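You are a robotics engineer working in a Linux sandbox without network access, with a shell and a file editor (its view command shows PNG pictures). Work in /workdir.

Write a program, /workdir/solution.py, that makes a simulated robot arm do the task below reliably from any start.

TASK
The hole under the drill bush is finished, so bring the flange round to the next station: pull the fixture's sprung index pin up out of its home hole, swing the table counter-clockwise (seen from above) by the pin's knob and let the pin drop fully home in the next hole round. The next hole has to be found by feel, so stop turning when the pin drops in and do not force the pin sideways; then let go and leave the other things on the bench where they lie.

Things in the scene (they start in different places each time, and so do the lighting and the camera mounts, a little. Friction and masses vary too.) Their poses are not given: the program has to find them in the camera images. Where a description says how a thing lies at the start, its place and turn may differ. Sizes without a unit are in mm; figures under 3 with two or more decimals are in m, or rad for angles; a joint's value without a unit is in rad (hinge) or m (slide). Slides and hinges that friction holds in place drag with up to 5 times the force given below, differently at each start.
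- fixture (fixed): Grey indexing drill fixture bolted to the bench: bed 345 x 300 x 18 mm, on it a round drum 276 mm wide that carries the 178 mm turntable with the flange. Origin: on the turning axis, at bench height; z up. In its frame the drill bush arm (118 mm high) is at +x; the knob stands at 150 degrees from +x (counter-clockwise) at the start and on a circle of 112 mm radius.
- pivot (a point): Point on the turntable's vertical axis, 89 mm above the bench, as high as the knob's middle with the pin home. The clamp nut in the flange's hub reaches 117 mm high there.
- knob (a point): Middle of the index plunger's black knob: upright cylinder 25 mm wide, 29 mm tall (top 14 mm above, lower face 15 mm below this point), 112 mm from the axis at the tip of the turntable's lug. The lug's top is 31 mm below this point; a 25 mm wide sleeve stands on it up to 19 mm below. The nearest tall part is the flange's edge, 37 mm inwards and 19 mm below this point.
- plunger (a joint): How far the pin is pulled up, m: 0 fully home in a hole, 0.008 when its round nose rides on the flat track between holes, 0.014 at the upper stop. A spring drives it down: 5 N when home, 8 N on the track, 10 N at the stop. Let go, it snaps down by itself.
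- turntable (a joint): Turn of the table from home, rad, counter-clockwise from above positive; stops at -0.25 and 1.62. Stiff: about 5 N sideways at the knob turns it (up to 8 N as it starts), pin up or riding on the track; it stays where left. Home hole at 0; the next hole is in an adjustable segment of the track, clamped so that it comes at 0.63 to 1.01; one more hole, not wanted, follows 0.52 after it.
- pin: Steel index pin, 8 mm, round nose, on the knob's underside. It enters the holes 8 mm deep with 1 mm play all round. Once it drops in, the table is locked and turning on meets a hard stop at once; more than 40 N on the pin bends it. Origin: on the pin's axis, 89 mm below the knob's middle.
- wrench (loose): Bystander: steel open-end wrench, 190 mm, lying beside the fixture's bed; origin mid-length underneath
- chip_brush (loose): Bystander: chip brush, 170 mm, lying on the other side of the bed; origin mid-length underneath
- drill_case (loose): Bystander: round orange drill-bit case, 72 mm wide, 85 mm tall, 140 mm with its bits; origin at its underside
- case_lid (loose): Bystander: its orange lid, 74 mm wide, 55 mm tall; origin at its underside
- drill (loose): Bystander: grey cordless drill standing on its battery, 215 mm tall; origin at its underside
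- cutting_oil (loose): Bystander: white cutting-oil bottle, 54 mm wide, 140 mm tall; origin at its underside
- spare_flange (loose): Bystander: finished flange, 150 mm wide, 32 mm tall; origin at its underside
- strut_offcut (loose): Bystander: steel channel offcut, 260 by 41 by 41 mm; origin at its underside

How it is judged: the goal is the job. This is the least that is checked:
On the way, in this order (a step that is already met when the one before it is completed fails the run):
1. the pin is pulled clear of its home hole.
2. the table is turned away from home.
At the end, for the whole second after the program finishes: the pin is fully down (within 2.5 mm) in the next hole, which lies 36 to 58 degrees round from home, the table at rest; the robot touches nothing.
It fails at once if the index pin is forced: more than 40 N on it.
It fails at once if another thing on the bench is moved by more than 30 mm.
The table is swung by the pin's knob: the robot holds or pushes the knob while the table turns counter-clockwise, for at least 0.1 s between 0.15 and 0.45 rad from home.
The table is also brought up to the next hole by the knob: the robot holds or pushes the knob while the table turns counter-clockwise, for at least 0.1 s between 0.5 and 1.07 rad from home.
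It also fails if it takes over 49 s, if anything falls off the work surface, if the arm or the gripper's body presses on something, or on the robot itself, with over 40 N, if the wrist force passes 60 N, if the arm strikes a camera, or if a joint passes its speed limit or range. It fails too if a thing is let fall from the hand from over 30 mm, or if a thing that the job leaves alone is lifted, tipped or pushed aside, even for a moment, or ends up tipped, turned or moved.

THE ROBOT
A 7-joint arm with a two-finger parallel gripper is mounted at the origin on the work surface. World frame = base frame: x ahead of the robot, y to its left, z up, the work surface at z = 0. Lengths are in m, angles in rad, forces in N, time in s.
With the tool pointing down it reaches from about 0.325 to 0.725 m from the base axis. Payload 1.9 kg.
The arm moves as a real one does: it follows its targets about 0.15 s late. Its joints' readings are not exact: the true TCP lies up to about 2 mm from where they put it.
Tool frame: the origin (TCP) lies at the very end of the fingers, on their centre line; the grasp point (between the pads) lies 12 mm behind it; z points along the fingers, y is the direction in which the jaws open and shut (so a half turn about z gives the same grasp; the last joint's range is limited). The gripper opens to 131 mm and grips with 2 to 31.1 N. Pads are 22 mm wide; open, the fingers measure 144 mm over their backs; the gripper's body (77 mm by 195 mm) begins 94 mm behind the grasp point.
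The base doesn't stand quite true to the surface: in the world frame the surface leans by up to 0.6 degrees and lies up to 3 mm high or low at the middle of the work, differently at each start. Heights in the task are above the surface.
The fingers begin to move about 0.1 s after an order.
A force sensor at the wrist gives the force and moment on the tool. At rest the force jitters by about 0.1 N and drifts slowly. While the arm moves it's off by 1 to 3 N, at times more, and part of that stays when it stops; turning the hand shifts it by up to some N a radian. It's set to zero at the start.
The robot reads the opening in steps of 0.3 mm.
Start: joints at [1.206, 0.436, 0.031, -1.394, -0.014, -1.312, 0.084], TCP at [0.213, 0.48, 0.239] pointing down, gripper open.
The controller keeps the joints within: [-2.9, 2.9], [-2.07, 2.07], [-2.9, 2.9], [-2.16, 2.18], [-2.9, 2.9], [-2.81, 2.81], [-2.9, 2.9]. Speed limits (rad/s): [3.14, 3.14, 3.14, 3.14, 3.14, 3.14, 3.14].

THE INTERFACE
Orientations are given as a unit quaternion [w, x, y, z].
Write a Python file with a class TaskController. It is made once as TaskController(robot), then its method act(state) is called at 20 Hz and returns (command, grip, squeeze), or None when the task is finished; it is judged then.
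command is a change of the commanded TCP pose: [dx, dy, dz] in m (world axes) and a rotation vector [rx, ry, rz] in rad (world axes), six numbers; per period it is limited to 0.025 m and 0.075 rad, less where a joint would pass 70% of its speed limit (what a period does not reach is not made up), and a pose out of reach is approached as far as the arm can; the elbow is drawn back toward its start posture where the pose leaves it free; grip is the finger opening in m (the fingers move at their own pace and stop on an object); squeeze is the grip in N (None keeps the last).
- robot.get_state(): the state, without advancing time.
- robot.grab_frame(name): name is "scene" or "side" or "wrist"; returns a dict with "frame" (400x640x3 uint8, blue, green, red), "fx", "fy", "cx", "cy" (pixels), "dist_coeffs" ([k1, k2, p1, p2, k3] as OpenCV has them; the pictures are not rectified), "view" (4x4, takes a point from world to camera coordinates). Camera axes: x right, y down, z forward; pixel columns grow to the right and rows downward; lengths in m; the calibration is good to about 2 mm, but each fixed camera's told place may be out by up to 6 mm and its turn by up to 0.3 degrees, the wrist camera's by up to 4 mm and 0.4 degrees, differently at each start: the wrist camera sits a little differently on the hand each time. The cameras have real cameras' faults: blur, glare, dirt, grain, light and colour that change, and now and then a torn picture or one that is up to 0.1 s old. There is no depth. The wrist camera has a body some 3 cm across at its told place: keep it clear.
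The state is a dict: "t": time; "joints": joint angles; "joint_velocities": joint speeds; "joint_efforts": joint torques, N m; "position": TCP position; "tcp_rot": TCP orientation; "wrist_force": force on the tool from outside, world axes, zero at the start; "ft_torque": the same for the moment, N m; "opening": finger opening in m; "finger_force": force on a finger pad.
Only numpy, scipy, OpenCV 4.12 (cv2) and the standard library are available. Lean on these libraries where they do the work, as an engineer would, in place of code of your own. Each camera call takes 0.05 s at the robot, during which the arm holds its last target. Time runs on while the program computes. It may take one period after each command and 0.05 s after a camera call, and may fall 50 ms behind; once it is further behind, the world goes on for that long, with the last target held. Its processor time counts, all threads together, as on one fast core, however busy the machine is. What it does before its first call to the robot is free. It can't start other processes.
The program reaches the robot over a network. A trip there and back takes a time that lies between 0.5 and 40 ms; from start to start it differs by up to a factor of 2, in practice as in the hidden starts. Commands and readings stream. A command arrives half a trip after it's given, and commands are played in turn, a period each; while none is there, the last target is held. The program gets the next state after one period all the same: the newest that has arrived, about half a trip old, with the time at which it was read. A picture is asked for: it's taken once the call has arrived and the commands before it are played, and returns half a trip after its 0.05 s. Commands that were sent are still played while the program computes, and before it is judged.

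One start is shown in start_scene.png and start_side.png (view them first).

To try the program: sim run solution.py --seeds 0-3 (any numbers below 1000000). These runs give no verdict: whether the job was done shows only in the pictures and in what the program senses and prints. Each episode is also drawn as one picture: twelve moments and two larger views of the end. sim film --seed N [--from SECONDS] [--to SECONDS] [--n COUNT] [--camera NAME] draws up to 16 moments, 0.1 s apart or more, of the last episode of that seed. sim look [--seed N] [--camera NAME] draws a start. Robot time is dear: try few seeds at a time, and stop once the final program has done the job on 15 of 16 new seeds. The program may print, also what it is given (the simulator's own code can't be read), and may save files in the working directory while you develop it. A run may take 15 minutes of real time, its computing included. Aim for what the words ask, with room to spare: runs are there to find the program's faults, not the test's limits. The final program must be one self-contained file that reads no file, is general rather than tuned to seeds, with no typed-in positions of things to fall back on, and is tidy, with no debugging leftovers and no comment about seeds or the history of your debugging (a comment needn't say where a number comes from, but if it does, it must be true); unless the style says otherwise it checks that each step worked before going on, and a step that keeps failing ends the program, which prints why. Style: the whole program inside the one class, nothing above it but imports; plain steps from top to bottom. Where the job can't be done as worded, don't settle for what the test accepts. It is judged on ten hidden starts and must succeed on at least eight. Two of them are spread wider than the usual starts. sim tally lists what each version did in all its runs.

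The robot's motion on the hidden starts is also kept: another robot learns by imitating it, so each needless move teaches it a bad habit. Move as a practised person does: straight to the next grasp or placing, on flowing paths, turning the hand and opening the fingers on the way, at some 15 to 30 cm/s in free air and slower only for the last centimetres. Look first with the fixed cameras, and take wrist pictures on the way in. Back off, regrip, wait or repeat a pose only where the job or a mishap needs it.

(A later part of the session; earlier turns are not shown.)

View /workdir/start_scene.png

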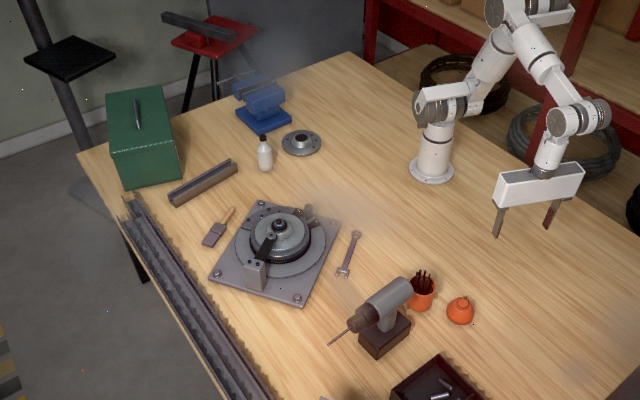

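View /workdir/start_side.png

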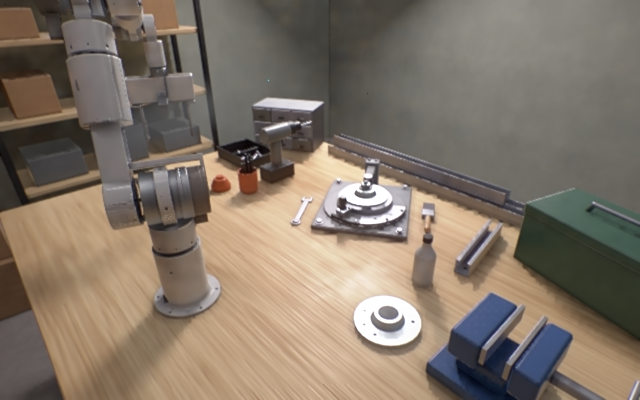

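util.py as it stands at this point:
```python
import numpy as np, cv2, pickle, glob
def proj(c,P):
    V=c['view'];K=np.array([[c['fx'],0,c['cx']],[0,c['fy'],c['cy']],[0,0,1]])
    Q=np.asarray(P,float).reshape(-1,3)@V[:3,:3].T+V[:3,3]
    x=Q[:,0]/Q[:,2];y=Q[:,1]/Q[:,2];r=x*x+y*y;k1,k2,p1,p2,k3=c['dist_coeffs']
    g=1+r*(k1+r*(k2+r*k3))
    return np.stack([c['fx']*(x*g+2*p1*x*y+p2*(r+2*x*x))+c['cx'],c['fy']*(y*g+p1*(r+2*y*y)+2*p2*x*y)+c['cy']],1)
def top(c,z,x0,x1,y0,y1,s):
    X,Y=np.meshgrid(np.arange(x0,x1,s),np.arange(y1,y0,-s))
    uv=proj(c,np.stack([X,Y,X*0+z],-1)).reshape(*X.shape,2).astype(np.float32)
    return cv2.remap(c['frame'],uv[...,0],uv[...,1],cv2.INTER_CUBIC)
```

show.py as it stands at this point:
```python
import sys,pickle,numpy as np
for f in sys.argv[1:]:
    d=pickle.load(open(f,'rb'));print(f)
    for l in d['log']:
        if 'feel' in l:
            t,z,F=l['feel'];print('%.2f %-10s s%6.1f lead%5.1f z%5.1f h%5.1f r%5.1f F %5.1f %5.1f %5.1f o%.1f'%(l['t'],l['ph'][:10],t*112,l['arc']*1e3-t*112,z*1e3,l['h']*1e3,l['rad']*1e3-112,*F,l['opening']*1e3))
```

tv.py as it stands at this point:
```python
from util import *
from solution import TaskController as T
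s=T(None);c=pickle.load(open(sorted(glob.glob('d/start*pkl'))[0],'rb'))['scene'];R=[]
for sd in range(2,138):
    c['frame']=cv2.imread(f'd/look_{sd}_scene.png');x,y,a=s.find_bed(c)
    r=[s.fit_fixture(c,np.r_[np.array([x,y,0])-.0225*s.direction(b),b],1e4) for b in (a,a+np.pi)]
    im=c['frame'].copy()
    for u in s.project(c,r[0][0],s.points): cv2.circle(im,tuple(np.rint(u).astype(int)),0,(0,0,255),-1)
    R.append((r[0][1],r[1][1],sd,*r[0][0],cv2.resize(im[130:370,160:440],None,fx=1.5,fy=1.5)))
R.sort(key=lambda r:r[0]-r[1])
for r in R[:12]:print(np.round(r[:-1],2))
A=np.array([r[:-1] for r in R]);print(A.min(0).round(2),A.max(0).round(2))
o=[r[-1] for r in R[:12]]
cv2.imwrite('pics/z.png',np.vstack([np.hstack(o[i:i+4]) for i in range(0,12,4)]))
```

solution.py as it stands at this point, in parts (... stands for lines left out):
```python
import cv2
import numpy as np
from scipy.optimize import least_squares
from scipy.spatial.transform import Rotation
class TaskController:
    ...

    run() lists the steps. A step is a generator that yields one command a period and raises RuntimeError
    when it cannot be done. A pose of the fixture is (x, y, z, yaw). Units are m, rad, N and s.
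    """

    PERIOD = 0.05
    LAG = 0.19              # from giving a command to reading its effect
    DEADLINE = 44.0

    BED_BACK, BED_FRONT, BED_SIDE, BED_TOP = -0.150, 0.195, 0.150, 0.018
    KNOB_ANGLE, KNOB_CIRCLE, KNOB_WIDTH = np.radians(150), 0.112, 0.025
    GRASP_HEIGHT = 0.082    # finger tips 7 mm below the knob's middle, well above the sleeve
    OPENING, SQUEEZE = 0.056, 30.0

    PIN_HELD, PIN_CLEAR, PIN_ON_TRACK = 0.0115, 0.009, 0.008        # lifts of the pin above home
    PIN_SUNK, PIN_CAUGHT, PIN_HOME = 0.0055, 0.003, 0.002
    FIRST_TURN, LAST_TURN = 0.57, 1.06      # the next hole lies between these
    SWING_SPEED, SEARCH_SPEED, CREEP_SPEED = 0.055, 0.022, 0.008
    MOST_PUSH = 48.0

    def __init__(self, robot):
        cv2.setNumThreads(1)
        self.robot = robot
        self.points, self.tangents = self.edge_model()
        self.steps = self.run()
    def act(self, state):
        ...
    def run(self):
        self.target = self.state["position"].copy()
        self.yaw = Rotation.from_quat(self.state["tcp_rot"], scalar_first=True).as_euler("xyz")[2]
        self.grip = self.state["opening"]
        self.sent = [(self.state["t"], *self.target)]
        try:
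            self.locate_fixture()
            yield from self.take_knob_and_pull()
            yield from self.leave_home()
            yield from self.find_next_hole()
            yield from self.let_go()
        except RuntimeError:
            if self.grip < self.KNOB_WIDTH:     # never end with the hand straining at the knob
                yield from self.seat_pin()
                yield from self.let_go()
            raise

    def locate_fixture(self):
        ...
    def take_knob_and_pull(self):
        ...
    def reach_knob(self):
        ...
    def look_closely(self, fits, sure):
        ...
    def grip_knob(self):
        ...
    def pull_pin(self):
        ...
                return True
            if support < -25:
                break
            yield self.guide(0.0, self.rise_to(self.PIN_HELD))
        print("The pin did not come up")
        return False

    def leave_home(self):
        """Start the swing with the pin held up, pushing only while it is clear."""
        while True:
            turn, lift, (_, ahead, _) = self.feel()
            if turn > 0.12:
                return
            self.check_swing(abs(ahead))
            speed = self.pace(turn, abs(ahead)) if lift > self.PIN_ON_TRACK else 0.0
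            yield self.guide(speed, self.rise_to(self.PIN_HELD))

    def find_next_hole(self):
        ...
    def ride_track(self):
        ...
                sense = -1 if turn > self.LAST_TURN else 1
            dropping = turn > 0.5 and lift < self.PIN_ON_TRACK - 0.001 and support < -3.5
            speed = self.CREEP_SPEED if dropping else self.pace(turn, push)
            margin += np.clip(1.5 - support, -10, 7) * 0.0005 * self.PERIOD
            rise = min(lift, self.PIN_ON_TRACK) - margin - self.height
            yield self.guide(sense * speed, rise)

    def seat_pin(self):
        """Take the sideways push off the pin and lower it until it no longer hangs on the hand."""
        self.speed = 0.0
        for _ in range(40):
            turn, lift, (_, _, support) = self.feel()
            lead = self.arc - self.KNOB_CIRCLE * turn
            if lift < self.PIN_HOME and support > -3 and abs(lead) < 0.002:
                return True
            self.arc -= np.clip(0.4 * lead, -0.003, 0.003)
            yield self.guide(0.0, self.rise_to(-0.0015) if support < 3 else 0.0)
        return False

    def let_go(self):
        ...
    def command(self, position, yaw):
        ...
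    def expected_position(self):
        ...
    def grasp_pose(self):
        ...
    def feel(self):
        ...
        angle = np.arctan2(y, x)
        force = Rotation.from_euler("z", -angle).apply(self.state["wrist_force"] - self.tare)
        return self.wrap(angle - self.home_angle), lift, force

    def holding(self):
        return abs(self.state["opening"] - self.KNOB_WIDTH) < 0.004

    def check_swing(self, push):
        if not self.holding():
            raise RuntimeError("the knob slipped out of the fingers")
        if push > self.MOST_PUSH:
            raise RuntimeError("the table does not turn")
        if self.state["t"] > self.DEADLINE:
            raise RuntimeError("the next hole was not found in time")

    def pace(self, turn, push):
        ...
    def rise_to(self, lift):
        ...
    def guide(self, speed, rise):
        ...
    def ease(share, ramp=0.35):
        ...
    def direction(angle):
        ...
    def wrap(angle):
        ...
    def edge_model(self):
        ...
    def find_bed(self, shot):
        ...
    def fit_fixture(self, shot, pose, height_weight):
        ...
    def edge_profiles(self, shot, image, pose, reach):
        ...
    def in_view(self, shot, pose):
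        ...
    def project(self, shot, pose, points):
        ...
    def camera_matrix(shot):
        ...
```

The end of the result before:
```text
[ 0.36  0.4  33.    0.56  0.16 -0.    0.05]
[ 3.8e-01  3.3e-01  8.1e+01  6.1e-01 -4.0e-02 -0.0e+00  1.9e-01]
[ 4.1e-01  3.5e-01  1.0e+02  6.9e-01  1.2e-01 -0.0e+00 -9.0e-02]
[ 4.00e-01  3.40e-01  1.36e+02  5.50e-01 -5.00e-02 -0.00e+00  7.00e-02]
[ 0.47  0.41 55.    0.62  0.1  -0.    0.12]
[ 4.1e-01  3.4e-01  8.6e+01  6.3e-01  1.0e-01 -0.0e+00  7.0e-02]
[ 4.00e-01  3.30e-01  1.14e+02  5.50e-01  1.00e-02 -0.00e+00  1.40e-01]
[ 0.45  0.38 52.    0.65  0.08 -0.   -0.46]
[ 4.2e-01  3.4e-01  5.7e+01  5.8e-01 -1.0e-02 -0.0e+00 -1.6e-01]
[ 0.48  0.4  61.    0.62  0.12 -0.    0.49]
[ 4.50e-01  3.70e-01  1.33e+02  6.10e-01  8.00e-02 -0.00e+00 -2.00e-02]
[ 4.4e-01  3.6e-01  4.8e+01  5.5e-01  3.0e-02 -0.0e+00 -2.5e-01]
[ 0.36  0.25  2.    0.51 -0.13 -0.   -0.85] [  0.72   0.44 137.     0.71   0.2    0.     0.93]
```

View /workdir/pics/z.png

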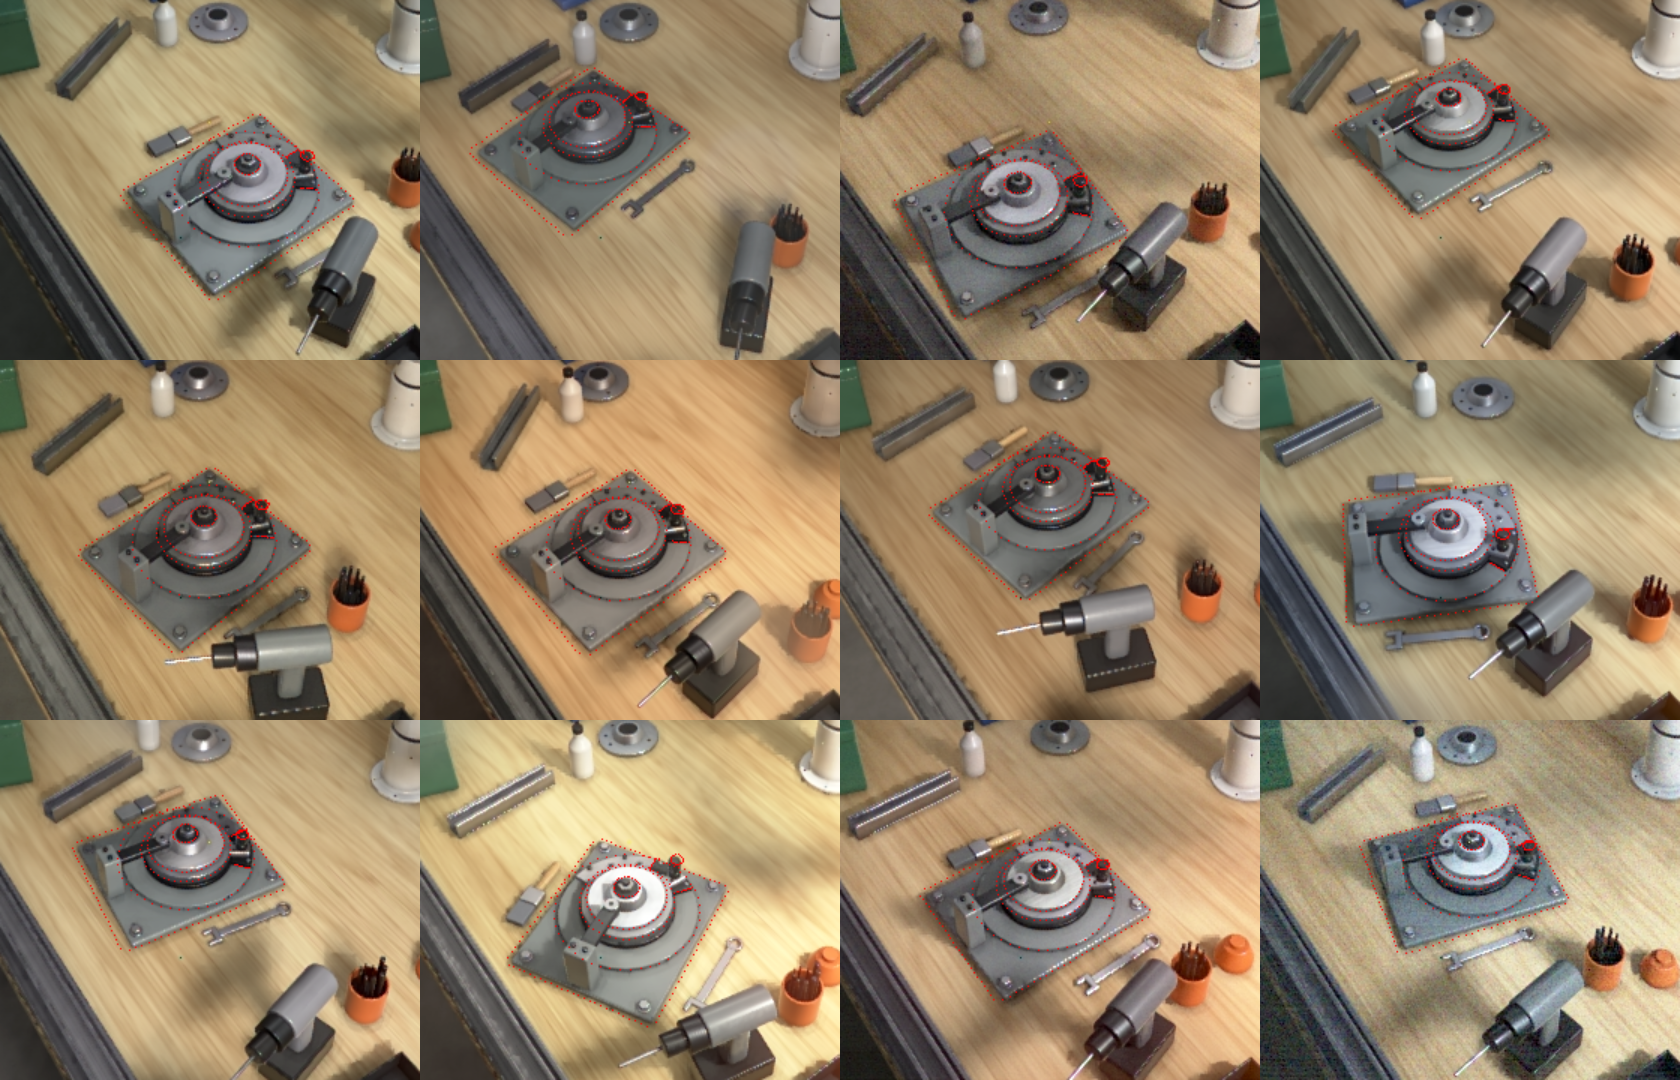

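```bash
cd /workdir; cat > tv2.py <<'E'
from util import *
from solution import TaskController as T
np.set_printoptions(suppress=True)
s=T(None);c=pickle.load(open(sorted(glob.glob('d/start*pkl'))[0],'rb'))['scene'];R=[];V=c['view'].copy()
for sd in range(2,138):
    c['frame']=cv2.imread(f'd/look_{sd}_scene.png');best=None
    for dz in (-.06,-.03,0,.03):   # stand-in for the unknown camera distance
        c['view']=V.copy();c['view'][2,3]+=dz-.0;x,y,a=s.find_bed(c)
        r=[s.fit_fixture(c,np.r_[np.array([x,y,0])-.0225*s.direction(b),b],1e4)[1] for b in (a,a+np.pi)] 
        if best is None or r[0]>best[0]:best=(*r,sd,dz)
    R.append(best)
R.sort(key=lambda r:r[0]-r[1]);A=np.array(R);print(A[:8].round(2),A.min(0),A.max(0))
E
sed -i 's/(-.06,-.03,0,.03)/(-.03,0,.03,.06)/' tv2.py; python3 tv2.py
```

```bash
cd /workdir; mkdir -p old; mv d/run_* old/; sim run dev.py --seeds 7-12 | grep -v drawn
cat > summ.py <<'E'
import sys,pickle,numpy as np
for f in sys.argv[1:]:
    d=pickle.load(open(f,'rb'));L=[l for l in d['log'] if 'feel' in l]
    ph=lambda n:[l for l in L if l['ph']==n]
    F=lambda n:np.array([l['feel'][2] for l in ph(n)]);Z=lambda n:np.array([l['feel'][1] for l in ph(n)])*1e3
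    r=ph('ride_track');tr=[l['feel'][1]*1e3 for l in r if l['feel'][2][2]>0 and l['feel'][0]<r[-1]['feel'][0]-.09]
    g=[l for l in d['log'] if l['ph']=='grip_knob']
    print(f[-10:],'T%.1f'%L[-1]['t'],'gripshift%.1f'%(np.linalg.norm(g[-1]['position']-L[0]['position'])*1e3),'liftmin%.1f max%.1f'%(Z('leave_home').min(),Z('leave_home').max()),'push %.0f/%.0f/%.0f'%tuple(abs(F(n)[:,1]).max() for n in('leave_home','ride_track','seat_pin')),'rad%.0f'%abs(F('ride_track')[:,0]).max(),'Fzmax%.1f'%F('ride_track')[:,2].max(),'track %.1f-%.1f'%(min(tr),max(tr)),'end z%.1f turn%.3f'%(Z('let_go')[1],ph('let_go')[1]['feel'][0]),'nseat',len(Z('seat_pin')))
E
python3 summ.py d/run_*
```

```text
[[  0.59   0.45  67.     0.06]
 [  0.54   0.39 114.     0.06]
 [  0.61   0.45  79.     0.06]
 [  0.64   0.46 105.     0.06]
 [  0.61   0.42  71.     0.06]
 [  0.65   0.45  23.     0.06]
 [  0.62   0.43 120.     0.06]
 [  0.58   0.38  94.     0.06]] [ 0.540625  0.271875  2.       -0.03    ] [  0.759375   0.4625   137.         0.06    ]
```

```text
seed 7: ran (10.25 s, 0.09 s of it while the program computed)
  peaks (forces smoothed over 0.04 s; joint_speed as a share of its limit): {'wrist_N': 17.86, 'joint_speed': 0.2}
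  printed:
    fit t=0.00 [0.6487 0.0597 0.     0.0676] 0.67
    fit t=0.00 [0.6926 0.0609 0.     3.2244] 0.41
    fit t=2.49 [ 6.53e-01  6.14e-02 -2.00e-04  9.45e-02] 0.71
    fit t=2.75 [ 0.6532  0.0615 -0.0008  0.097 ] 0.65
    fit t=2.95 [6.533e-01 6.160e-02 3.000e-04 9.840e-02] 0.71
    The pin is home in the next hole, 44 degrees round
    d/run_1799215884359.pkl
seed 8: ran (11.0 s, 0.09 s of it while the program computed)
  peaks (forces smoothed over 0.04 s; joint_speed as a share of its limit): {'wrist_N': 19.36, 'joint_speed': 0.27}
  printed:
    fit t=0.00 [0.6344 0.1383 0.     0.1434] 0.68
    fit t=0.00 [0.6762 0.1445 0.     3.3075] 0.29
    fit t=2.24 [ 0.6234  0.1411 -0.0034  0.1785] 0.62
    fit t=2.44 [ 0.6235  0.1416 -0.0037  0.1804] 0.6
    fit t=2.65 [ 0.6235  0.1417 -0.0034  0.1802] 0.6
    The pin is home in the next hole, 57 degrees round
    d/run_1799215885359.pkl
seed 9: ran (10.87 s, 0.07 s of it while the program computed)
  peaks (forces smoothed over 0.04 s; joint_speed as a share of its limit): {'wrist_N': 18.68, 'joint_speed': 0.22}
  printed:
    fit t=0.00 [0.5974 0.0373 0.     0.4444] 0.66
    fit t=0.00 [ 0.6309  0.0542 -0.      3.5906] 0.34
    fit t=2.57 [ 0.5928  0.0248 -0.0034  0.4741] 0.73
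    fit t=2.77 [ 0.5925  0.0251 -0.0032  0.4763] 0.72
    fit t=2.97 [ 0.5925  0.0253 -0.0032  0.4756] 0.71
    The pin is home in the next hole, 52 degrees round
    d/run_1799215884376.pkl
seed 10: ran (11.08 s, 0.07 s of it while the program computed)
  peaks (forces smoothed over 0.04 s; joint_speed as a share of its limit): {'wrist_N': 16.85, 'joint_speed': 0.19}
  printed:
    fit t=0.00 [ 0.5968 -0.0472  0.     -0.3648] 0.61
    fit t=0.00 [ 0.6408 -0.0627  0.      2.7668] 0.32
    fit t=2.67 [ 0.5923 -0.0494 -0.0043 -0.3431] 0.72
    fit t=2.88 [ 0.5923 -0.0493 -0.0048 -0.3427] 0.69
    fit t=3.13 [ 0.5921 -0.0494 -0.0049 -0.3416] 0.63
    The pin is home in the next hole, 49 degrees round
    d/run_1799215884934.pkl
seed 11: ran (9.97 s, 0.07 s of it while the program computed)
  peaks (forces smoothed over 0.04 s; joint_speed as a share of its limit): {'wrist_N': 17.17, 'joint_speed': 0.29}
  printed:
    fit t=0.00 [ 0.6079  0.0503  0.     -0.6694] 0.7
    fit t=0.00 [0.6452 0.0184 0.     2.4879] 0.4
    fit t=2.67 [ 0.6024  0.0554 -0.0073 -0.6524] 0.77
    fit t=2.87 [ 0.6028  0.0557 -0.0075 -0.6494] 0.73
    fit t=3.07 [ 0.6035  0.0554 -0.0092 -0.6512] 0.67
    The pin is home in the next hole, 41 degrees round
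    d/run_1799215901086.pkl
seed 12: ran (9.97 s, 0.07 s of it while the program computed)
  peaks (forces smoothed over 0.04 s; joint_speed as a share of its limit): {'wrist_N': 16.9, 'joint_speed': 0.35}
  printed:
    fit t=0.00 [ 0.6471  0.1225  0.     -0.169 ] 0.56
    fit t=0.00 [0.691  0.1117 0.     2.9806] 0.33
    fit t=2.27 [ 6.417e-01  1.220e-01  2.000e-04 -1.468e-01] 0.61
    fit t=2.47 [ 6.414e-01  1.223e-01  4.000e-04 -1.438e-01] 0.69
    fit t=2.67 [ 0.6421  0.122  -0.0013 -0.1478] 0.55
    The pin is home in the next hole, 44 degrees round
    d/run_1799215902263.pkl
6 run
884359.pkl T8.9 gripshift0.1 liftmin9.7 max12.4 push 10/17/8 rad5 Fzmax5.8 track 6.8-7.3 end z-0.7 turn0.760 nseat 9
884376.pkl T9.5 gripshift2.5 liftmin9.0 max11.6 push 8/18/6 rad3 Fzmax9.2 track 7.2-7.8 end z0.1 turn0.914 nseat 8
884934.pkl T9.7 gripshift1.7 liftmin9.7 max12.9 push 12/16/11 rad5 Fzmax6.0 track 6.7-7.7 end z-0.0 turn0.857 nseat 8
885359.pkl T9.7 gripshift0.5 liftmin9.8 max12.4 push 11/18/7 rad5 Fzmax6.5 track 6.8-7.5 end z0.0 turn0.990 nseat 8
901086.pkl T8.6 gripshift2.1 liftmin9.7 max13.2 push 13/14/8 rad3 Fzmax3.1 track 7.1-7.4 end z-0.3 turn0.716 nseat 5
902263.pkl T8.6 gripshift0.0 liftmin9.7 max13.1 push 12/16/10 rad4 Fzmax4.5 track 7.3-7.6 end z0.2 turn0.768 nseat 5
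```

```bash
cd /workdir; mv d/run_* old/; { cat dev.py; cat <<'E'

_Dev = TaskController
class TaskController(_Dev):
    missed = False
    def grasp_pose(s):
        g = super().grasp_pose()
        if not s.missed: g[:3] += 0.03 * s.direction(s.pose[3] + s.KNOB_ANGLE)
        return g
    def let_go(s):
        s.missed = True
        yield from super().let_go()
    def leave_home(s):
        yield from super().leave_home()
        while s.feel()[0] < 0.8:
            yield s.guide(0.04, s.rise_to(s.PIN_HELD))
E
} > fault.py; sim run fault.py --seeds 5; python3 show.py d/run_* | awk 'NR%3==0' | tail -75
```

```text
seed 5: ran (15.58 s, 0.07 s of it while the program computed)
  peaks (forces smoothed over 0.04 s; joint_speed as a share of its limit): {'wrist_N': 16.58, 'joint_speed': 0.22}
  printed:
    fit t=0.00 [0.6051 0.0017 0.     0.0115] 0.68
    fit t=0.00 [0.6485 0.0048 0.     3.1574] 0.36
    fit t=2.42 [ 0.6012  0.0011 -0.0061  0.0208] 0.64
    fit t=2.62 [ 0.6011  0.0015 -0.0063  0.0197] 0.62
    fit t=2.83 [ 0.6012  0.0016 -0.0064  0.022 ] 0.65
    The fingers did not close on the knob
    fit t=5.78 [ 0.6012  0.0015 -0.0057  0.0198] 0.65
    fit t=5.97 [ 0.6012  0.0014 -0.0059  0.0204] 0.64
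    fit t=6.38 [ 0.6013  0.0012 -0.0056  0.0203] 0.63
    Stopped: the pin went down at 1.14 rad, which is not the next hole
    d/run_1799215951292.pkl
seed 5 drawn, picture: /workdir/pics/film_18_5.png
1 run
4.67 let_go     s  -0.0 lead  0.0 z  0.0 h  0.0 r  0.0 F   0.1   0.0   0.1 o0.3
4.83 let_go     s  -0.0 lead  0.0 z -0.0 h  0.0 r  0.0 F   0.3  -0.1   0.0 o13.6
4.97 let_go     s  -0.0 lead  0.0 z  0.0 h  0.0 r  0.0 F   0.2   0.1  -0.1 o45.0
5.12 let_go     s   0.5 lead -0.5 z  2.2 h  0.0 r  0.0 F  -0.1  -0.5  -0.3 o55.5
5.28 let_go     s   0.4 lead -0.4 z 17.2 h  0.0 r  0.0 F   0.1  -0.2  -0.5 o55.8
5.42 let_go     s   0.0 lead -0.0 z 40.9 h  0.0 r  0.0 F   0.4   0.1  -0.6 o55.8
5.58 let_go     s  -0.3 lead  0.3 z 61.8 h  0.0 r  0.0 F  -0.5  -0.4   0.1 o55.8
5.72 reach_knob s  -0.1 lead  0.1 z 68.9 h  0.0 r  0.0 F   0.1  -0.5   0.0 o55.8
5.92 reach_knob s   0.2 lead -0.2 z 69.2 h  0.0 r  0.0 F   0.2  -0.0  -0.2 o55.8
6.12 reach_knob s   0.2 lead -0.2 z 65.0 h  0.0 r  0.0 F   0.7  -0.0  -0.1 o55.8
6.28 reach_knob s  -0.2 lead  0.2 z 57.6 h  0.0 r  0.0 F   0.9  -0.4  -0.1 o55.8
6.47 reach_knob s   0.6 lead -0.6 z 43.1 h  0.0 r  0.0 F  -0.4   0.1  -0.7 o55.8
6.62 reach_knob s  -0.4 lead  0.4 z 35.6 h  0.0 r  0.0 F  -0.0  -0.6   0.1 o55.8
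6.78 reach_knob s  -0.7 lead  0.7 z 25.3 h  0.0 r  0.0 F   0.6   0.4  -0.3 o55.8
6.92 reach_knob s  -0.3 lead  0.3 z 16.2 h  0.0 r  0.0 F   0.3  -0.1  -0.4 o55.8
7.08 reach_knob s  -0.1 lead  0.1 z  9.4 h  0.0 r  0.0 F   0.4   0.2  -0.1 o55.8
7.22 reach_knob s   0.1 lead -0.1 z  4.8 h  0.0 r  0.0 F   0.1   0.1   0.1 o55.8
7.38 reach_knob s   0.1 lead -0.1 z  2.3 h  0.0 r  0.0 F  -0.0  -0.1   0.1 o55.8
7.53 reach_knob s   0.1 lead -0.1 z  1.5 h  0.0 r  0.0 F   0.3   0.1   0.2 o55.8
7.67 grip_knob  s   0.2 lead -0.2 z  1.0 h  0.0 r  0.0 F   0.1  -0.1   0.0 o55.8
7.83 grip_knob  s   0.3 lead -0.3 z  0.7 h  0.0 r  0.0 F   0.1  -0.2   0.2 o32.8
7.97 pull_pin   s   0.0 lead -0.0 z -0.0 h  4.5 r -0.0 F  -0.8  -3.1  -2.1 o24.4
8.12 pull_pin   s   0.0 lead -0.0 z  2.2 h  8.8 r -0.2 F  -2.9  -2.4  -7.5 o24.4
8.28 pull_pin   s   0.1 lead -0.1 z  6.9 h 10.9 r -0.4 F  -2.5  -2.7  -8.9 o24.4
8.43 leave_home s   0.1 lead  1.7 z  9.8 h 11.7 r -0.5 F  -2.8  -2.5 -10.1 o24.4
8.57 leave_home s   0.1 lead  8.6 z 11.3 h 11.8 r -0.7 F  -2.1  -4.2 -10.1 o24.4
8.72 leave_home s   3.3 lead 13.7 z 12.1 h 11.5 r -0.8 F  -2.4  -7.0 -10.5 o24.4
8.88 leave_home s   7.9 lead 17.3 z 12.2 h 11.2 r -0.9 F  -1.9  -9.5  -9.6 o24.4
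9.03 leave_home s  13.7 lead 19.2 z 12.0 h 11.0 r -1.0 F  -1.3 -11.3  -9.9 o24.4
9.18 leave_home s  20.0 lead 18.9 z 11.7 h 10.9 r -1.1 F  -1.4 -12.4  -9.5 o24.4
9.32 leave_home s  26.1 lead 18.8 z 11.4 h 11.0 r -1.2 F  -1.8 -13.1  -9.4 o24.4
9.47 leave_home s  32.1 lead 18.8 z 11.2 h 11.1 r -1.2 F  -0.8 -12.0  -9.8 o24.4
9.62 leave_home s  38.0 lead 18.9 z 11.0 h 11.3 r -1.3 F  -1.3 -12.5  -9.7 o24.4
9.78 leave_home s  43.9 lead 19.0 z 11.0 h 11.5 r -1.4 F  -1.1 -12.0  -9.7 o24.4
9.93 leave_home s  49.7 lead 19.2 z 10.9 h 11.8 r -1.4 F  -0.6 -13.1  -9.6 o24.4
10.07 leave_home s  55.5 lead 19.4 z 10.9 h 12.1 r -1.4 F  -0.3 -12.4  -9.6 o24.4
10.22 leave_home s  61.3 lead 19.6 z 10.9 h 12.3 r -1.5 F  -1.0 -12.8 -10.2 o24.4
10.38 leave_home s  67.1 lead 19.8 z 10.8 h 12.7 r -1.5 F  -0.9 -12.8  -9.9 o24.4
10.53 leave_home s  72.8 lead 20.1 z 11.3 h 12.8 r -1.6 F  -0.7 -13.2  -9.8 o24.4
10.68 leave_home s  78.5 lead 20.4 z 11.4 h 12.8 r -1.7 F  -0.8 -13.4 -10.1 o24.4
10.82 leave_home s  84.2 lead 20.7 z 11.2 h 12.9 r -1.7 F  -1.2 -13.7 -10.1 o24.4
10.97 ride_track s  89.9 lead 20.4 z 11.0 h 11.9 r -1.8 F  -1.0 -13.8  -9.6 o24.4
11.12 ride_track s  95.5 lead 18.1 z 10.3 h  8.3 r -1.8 F  -1.0 -13.4  -9.6 o24.4
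11.28 ride_track s 100.1 lead 16.8 z  7.6 h  7.2 r -1.9 F  -1.1 -13.0  -9.1 o24.4
11.43 ride_track s 104.0 lead 14.8 z  6.8 h  6.0 r -1.9 F   0.6 -13.5  -2.8 o24.4
11.57 ride_track s 107.4 lead 14.7 z  6.3 h  5.3 r -1.9 F   0.4 -13.0   0.1 o24.4
11.72 ride_track s 109.3 lead 16.1 z  6.4 h  5.4 r -1.8 F   1.9 -15.1   3.3 o24.4
11.88 ride_track s 112.3 lead 16.4 z  6.4 h  5.6 r -1.6 F   2.0 -14.6   4.1 o24.4
12.03 ride_track s 115.4 lead 16.6 z  6.4 h  5.8 r -1.6 F   1.5 -15.5   3.9 o24.4
12.18 ride_track s 118.5 lead 16.8 z  6.4 h  5.9 r -1.5 F   1.2 -15.3   3.4 o24.4
12.32 ride_track s 122.6 lead 12.7 z  5.7 h  5.1 r -1.4 F   1.1 -13.7  -5.6 o24.4
12.47 ride_track s 125.3 lead  7.4 z  4.5 h  3.5 r -1.5 F  -1.2  -9.7  -6.3 o24.4
12.62 ride_track s 126.8 lead  4.7 z  3.4 h  1.9 r -1.5 F  -0.7  -6.4  -6.9 o24.4
12.78 seat_pin   s 127.5 lead  1.2 z  2.6 h  0.1 r -1.6 F  -1.0  -5.1  -6.2 o24.4
12.93 seat_pin   s 127.9 lead  0.2 z  1.2 h -1.1 r -1.6 F  -0.1  -4.3  -5.1 o24.4
13.07 seat_pin   s 127.9 lead  0.0 z -0.1 h -1.8 r -1.6 F   1.0  -4.0  -4.1 o24.4
13.22 let_go     s 127.9 lead  0.0 z -1.1 h -1.9 r -1.5 F   1.9  -4.1  -2.4 o24.4
13.38 let_go     s 129.9 lead -2.0 z -0.6 h -1.9 r -1.5 F   1.0  -2.4  -0.2 o29.0
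13.53 let_go     s 131.3 lead -3.4 z  0.4 h -1.9 r -1.5 F   0.2  -0.6   0.2 o53.0
13.68 let_go     s 128.6 lead -0.7 z  3.9 h -1.9 r -1.5 F   0.4  -0.5  -0.8 o55.8
13.82 let_go     s 128.8 lead -0.9 z 23.4 h -1.9 r -1.5 F   0.0  -0.4  -0.1 o55.8
13.97 let_go     s 129.2 lead -1.3 z 47.4 h -1.9 r -1.5 F  -0.3  -0.5   0.1 o55.8
14.12 let_go     s 129.3 lead -1.4 z 64.4 h -1.9 r -1.5 F   0.3  -1.3   0.9 o55.8
```

```bash
cd /workdir; python3 - <<'E'
s=open('solution.py').read()
a=s.index("    def leave_home(self):");b=s.index("    def seat_pin(self):")
s=s[:a]+'''    def carry_pin(self, goal):
        """Swing the table to a turn with the pin held up, pushing only while the pin is clear."""
        sense = np.sign(goal - self.feel()[0])
        while True:
            turn, lift, (_, ahead, _) = self.feel()
            if sense * (turn - goal) >= 0:
                return
            self.check_swing()
            speed = self.pace(turn, abs(ahead)) if lift > self.PIN_ON_TRACK else 0.0
            yield self.guide(sense * speed, self.rise_to(self.PIN_HELD))

    def find_next_hole(self):
        """Ride the track into the next hole. After a miss, carry the pin back and feel for the hole again."""
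        for attempt in range(3):
            if attempt:
                print("The pin is not home in the next hole; going back")
                yield from self.carry_pin(self.FIRST_TURN - 0.1)
            if (yield from self.ride_track()) and (yield from self.seat_pin()):
                turn = self.feel()[0]
                if self.FIRST_TURN < turn < self.LAST_TURN:
                    print(f"The pin is home in the next hole, {np.degrees(turn):.0f} degrees round")
                    return
        raise RuntimeError("the pin did not go home in the next hole in three tries")

    def ride_track(self):
        """Swing on with the pin resting on the track, until it is well into a hole or meets the hole's wall.

        The hand is commanded a little below where the pin is, so that it follows the pin down at once; that
        margin is trimmed until the hand rests lightly on the knob.
        """
        margin = self.expected_position()[2] - self.centre[2] - self.height + 0.001
        drag = max(8.0, abs(self.feel()[2][1]))
        while True:
            turn, lift, (_, ahead, support) = self.feel()
            if turn > self.LAST_TURN:
                return False
            if lift > self.PIN_SUNK:
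                drag += 0.1 * (abs(ahead) - drag)
            elif lift < self.PIN_CAUGHT or abs(ahead) > drag + 10:
                return True
            self.check_swing()
            dropping = turn > 0.5 and lift < self.PIN_ON_TRACK - 0.001 and support < -3.5
            speed = self.CREEP_SPEED if dropping else self.pace(turn, abs(ahead))
            margin += np.clip(1.5 - support, -10, 7) * 0.0005 * self.PERIOD
            yield self.guide(speed, min(lift, self.PIN_ON_TRACK) - margin - self.height)

'''+s[b:]
def rep(a,b):
    global s
    assert s.count(a)==1,a
    s=s.replace(a,b)
rep("yield from self.leave_home()","yield from self.carry_pin(self.AWAY_TURN)")
rep("def check_swing(self, push):","def check_swing(self):")
rep("if push > self.MOST_PUSH:","if np.linalg.norm(self.feel()[2]) > self.MOST_FORCE:")
rep('"the table does not turn"','"the knob is jammed"')
rep("    MOST_PUSH = 48.0","    MOST_FORCE = 48.0")
rep("0.0055, 0.003, 0.002\n","0.0055, 0.003, 0.0025\n    AWAY_TURN = 0.12                        # the pin is past its home hole\n")
rep("DEADLINE = 44.0","DEADLINE = 43.0")
open('solution.py','w').write(s)
f=open('fault.py').read();t=f[f.index('\n_Dev = '):]
t=t.replace("missed = False","missed = True").replace("def leave_home(s):","def carry_pin(s, goal):").replace("super().leave_home()","super().carry_pin(0.8 if goal < 0.2 else goal)")
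t=t[:t.index("        while s.feel")]
open('fault.py','w').write(s+open('tail.py').read()+t)
E
cat solution.py tail.py > dev.py; sed -i 's/leave_home/carry_pin/g' summ.py; mv d/run_* old/; sim run fault.py --seeds 5; python3 show.py d/run_* | awk 'NR%4==0' | tail -62
```

```text
seed 5: ran (19.32 s, 0.07 s of it while the program computed)
  peaks (forces smoothed over 0.04 s; joint_speed as a share of its limit): {'wrist_N': 17.32, 'joint_speed': 0.19}
  printed:
    fit t=0.00 [0.6051 0.0017 0.     0.0115] 0.68
    fit t=0.00 [0.6485 0.0048 0.     3.1574] 0.36
    fit t=2.57 [ 0.6009  0.0012 -0.0061  0.0212] 0.7
    fit t=2.77 [ 0.601   0.0014 -0.0058  0.0175] 0.64
    fit t=2.98 [ 0.601   0.0015 -0.0057  0.019 ] 0.66
    The pin is not home in the next hole; going back
    The pin is home in the next hole, 37 degrees round
    d/run_1799216027694.pkl
seed 5 drawn, picture: /workdir/pics/film_19_5.png
1 run
5.67 carry_pin  s  27.2 lead 22.8 z 11.4 h 11.1 r -1.2 F  -1.6 -12.8 -10.7 o24.4
5.88 carry_pin  s  37.0 lead 23.0 z 11.1 h 11.3 r -1.3 F  -1.0 -13.7  -9.7 o24.4
6.08 carry_pin  s  46.5 lead 19.6 z 10.8 h 11.7 r -1.4 F  -1.1 -13.8  -9.8 o24.4
6.28 carry_pin  s  54.3 lead 16.2 z 10.8 h 12.1 r -1.5 F  -0.3 -12.9 -10.4 o24.4
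6.47 carry_pin  s  60.6 lead 14.3 z 11.1 h 12.3 r -1.5 F  -0.8 -10.6 -10.6 o24.4
6.67 carry_pin  s  66.1 lead 13.2 z 11.2 h 12.5 r -1.6 F  -1.1  -9.7 -10.1 o24.4
6.88 carry_pin  s  71.0 lead 12.7 z 11.1 h 12.7 r -1.7 F  -1.7  -9.7 -10.6 o24.4
7.08 carry_pin  s  75.6 lead 12.5 z 11.4 h 12.8 r -1.8 F  -1.0  -9.0 -10.6 o24.4
7.28 carry_pin  s  80.1 lead 12.4 z 11.8 h 12.7 r -1.9 F  -1.1  -8.5 -10.1 o24.4
7.47 carry_pin  s  84.4 lead 12.5 z 11.6 h 12.6 r -2.0 F  -1.4  -8.7 -10.6 o24.4
7.67 carry_pin  s  88.6 lead 12.7 z 11.4 h 12.6 r -2.1 F  -0.9  -9.0 -10.6 o24.4
7.88 ride_track s  92.9 lead 12.8 z 10.7 h  7.8 r -2.1 F  -1.0  -8.6 -10.0 o24.4
8.07 ride_track s  97.1 lead 13.0 z  7.1 h  5.9 r -2.2 F  -1.2  -9.2  -7.5 o24.4
8.28 ride_track s 100.4 lead 12.7 z  6.7 h  5.1 r -2.2 F   1.0 -11.9  -0.2 o24.4
8.47 ride_track s 103.5 lead 14.0 z  6.5 h  5.0 r -2.1 F   1.7 -13.0   3.2 o24.4
8.68 ride_track s 107.4 lead 13.9 z  5.9 h  4.3 r -2.0 F   1.0 -13.7   2.5 o24.4
8.88 ride_track s 109.2 lead 16.5 z  6.2 h  5.0 r -1.8 F   2.4 -16.2   7.3 o24.4
9.07 ride_track s 113.0 lead 17.1 z  6.3 h  5.6 r -1.6 F   2.2 -16.0   5.5 o24.4
9.28 ride_track s 117.2 lead 17.3 z  6.4 h  5.9 r -1.5 F   1.6 -15.8   3.8 o24.4
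9.47 carry_pin  s 122.0 lead 14.1 z  6.2 h  8.9 r -1.4 F   1.6 -13.5  -6.5 o24.4
9.68 carry_pin  s 125.6 lead 10.5 z  6.5 h 12.1 r -1.5 F  -1.7  -9.5  -8.7 o24.4
9.88 carry_pin  s 127.5 lead  6.9 z  9.4 h 13.6 r -1.6 F  -1.6  -7.7 -10.1 o24.4
10.07 carry_pin  s 128.0 lead  2.0 z 11.5 h 13.9 r -1.7 F  -1.6  -4.9 -10.7 o24.4
10.28 carry_pin  s 128.1 lead -2.5 z 12.9 h 13.2 r -1.9 F  -0.7  -2.8 -11.8 o24.4
10.47 carry_pin  s 128.0 lead -6.8 z 13.1 h 12.3 r -1.9 F   0.0   2.6 -13.9 o24.4
10.68 carry_pin  s 124.3 lead -7.5 z 13.1 h 11.3 r -1.8 F   1.7   4.5 -12.0 o24.4
10.88 carry_pin  s 120.5 lead -8.1 z 12.7 h 10.6 r -1.7 F   1.9   5.1 -11.1 o24.4
11.07 carry_pin  s 116.5 lead -8.5 z 12.1 h 10.2 r -1.5 F   1.2   5.3 -10.7 o24.4
11.28 carry_pin  s 112.4 lead -8.8 z 11.8 h 10.0 r -1.4 F   1.3   5.5 -11.1 o24.4
11.47 carry_pin  s 108.1 lead -8.9 z 11.6 h  9.9 r -1.3 F   1.9   5.5 -10.5 o24.4
11.68 carry_pin  s 103.9 lead -9.1 z 11.6 h  9.8 r -1.2 F   1.4   6.3 -10.4 o24.4
11.88 carry_pin  s  99.6 lead -9.2 z 11.5 h  9.8 r -1.0 F   1.4   6.8 -10.3 o24.4
12.07 carry_pin  s  95.3 lead -9.3 z 11.5 h  9.8 r -1.0 F   1.0   5.8 -11.0 o24.4
12.28 carry_pin  s  91.0 lead -9.4 z 11.5 h  9.8 r -0.9 F   0.8   6.3 -10.5 o24.4
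12.47 carry_pin  s  86.6 lead -9.4 z 11.5 h  9.8 r -0.8 F   0.7   6.3 -10.5 o24.4
12.68 carry_pin  s  82.3 lead -9.5 z 11.5 h  9.8 r -0.7 F   0.9   6.7 -10.7 o24.4
12.88 carry_pin  s  78.0 lead -9.6 z 11.5 h  9.9 r -0.7 F   0.8   6.5 -10.9 o24.4
13.07 carry_pin  s  73.7 lead -9.7 z 11.6 h  9.8 r -0.6 F   0.8   6.7 -10.5 o24.4
13.28 carry_pin  s  69.4 lead -9.8 z 11.8 h  9.7 r -0.5 F   0.9   6.9 -11.0 o24.4
13.47 carry_pin  s  65.1 lead -9.9 z 11.9 h  9.4 r -0.5 F   0.6   6.8 -10.2 o24.4
13.68 carry_pin  s  60.8 lead-10.0 z 11.5 h  9.4 r -0.4 F   0.2   7.2 -10.7 o24.4
13.88 carry_pin  s  56.5 lead-10.1 z 11.3 h  9.5 r -0.4 F   0.3   7.5 -10.4 o24.4
14.07 ride_track s  52.2 lead -9.6 z 11.3 h  8.4 r -0.4 F   0.4   7.2 -10.6 o24.4
14.28 ride_track s  48.5 lead -2.9 z  9.9 h  4.3 r -0.4 F   0.1   6.3  -9.9 o24.4
14.47 ride_track s  47.8 lead  2.2 z  7.4 h  3.0 r -0.3 F   2.3   3.2  -4.5 o24.4
14.68 ride_track s  47.8 lead  6.6 z  7.0 h  3.2 r  0.2 F   7.1  -1.9  11.2 o24.4
14.88 ride_track s  48.0 lead 10.8 z  7.0 h  4.1 r  0.7 F   6.6  -6.1  10.0 o24.4
15.07 ride_track s  48.8 lead 14.4 z  7.0 h  4.8 r  1.2 F   5.6  -9.2   7.1 o24.4
15.28 ride_track s  50.7 lead 16.9 z  7.0 h  5.2 r  1.6 F   4.9 -10.9   4.6 o24.4
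15.47 ride_track s  54.0 lead 18.0 z  7.1 h  5.5 r  2.0 F   4.4 -12.3   3.6 o24.4
15.68 ride_track s  57.6 lead 18.8 z  7.0 h  5.6 r  2.3 F   3.8 -12.6   2.9 o24.4
15.88 ride_track s  61.7 lead 19.1 z  6.9 h  5.6 r  2.6 F   3.5 -13.5   2.7 o24.4
16.07 ride_track s  67.0 lead 16.9 z  5.4 h  3.8 r  2.8 F   0.6 -11.1  -7.3 o24.4
16.27 ride_track s  71.4 lead 14.1 z  3.5 h  1.2 r  2.8 F   0.1  -9.9  -7.6 o24.4
16.48 seat_pin   s  72.9 lead  2.4 z  1.3 h -0.6 r  2.8 F   0.3  -8.5  -6.0 o24.4
16.68 seat_pin   s  72.8 lead  0.3 z  0.6 h -1.9 r  2.8 F  -0.3  -2.0  -6.1 o24.4
16.88 seat_pin   s  72.8 lead  0.0 z -0.6 h -2.5 r  2.7 F  -1.6  -1.5  -4.8 o24.4
17.07 let_go     s  72.8 lead  0.0 z -0.7 h -2.6 r  2.7 F  -2.1  -1.9   0.2 o24.4
17.27 let_go     s  74.0 lead -1.2 z -1.9 h -2.6 r  2.7 F  -0.4  -0.8   0.1 o53.0
17.48 let_go     s  73.5 lead -0.6 z  7.7 h -2.6 r  2.7 F  -0.0  -0.5  -0.9 o55.8
17.68 let_go     s  73.1 lead -0.2 z 38.2 h -2.6 r  2.7 F   0.9  -0.2  -1.1 o55.8
17.88 let_go     s  73.3 lead -0.5 z 63.2 h -2.6 r  2.7 F   0.1   0.2   0.0 o55.8
```

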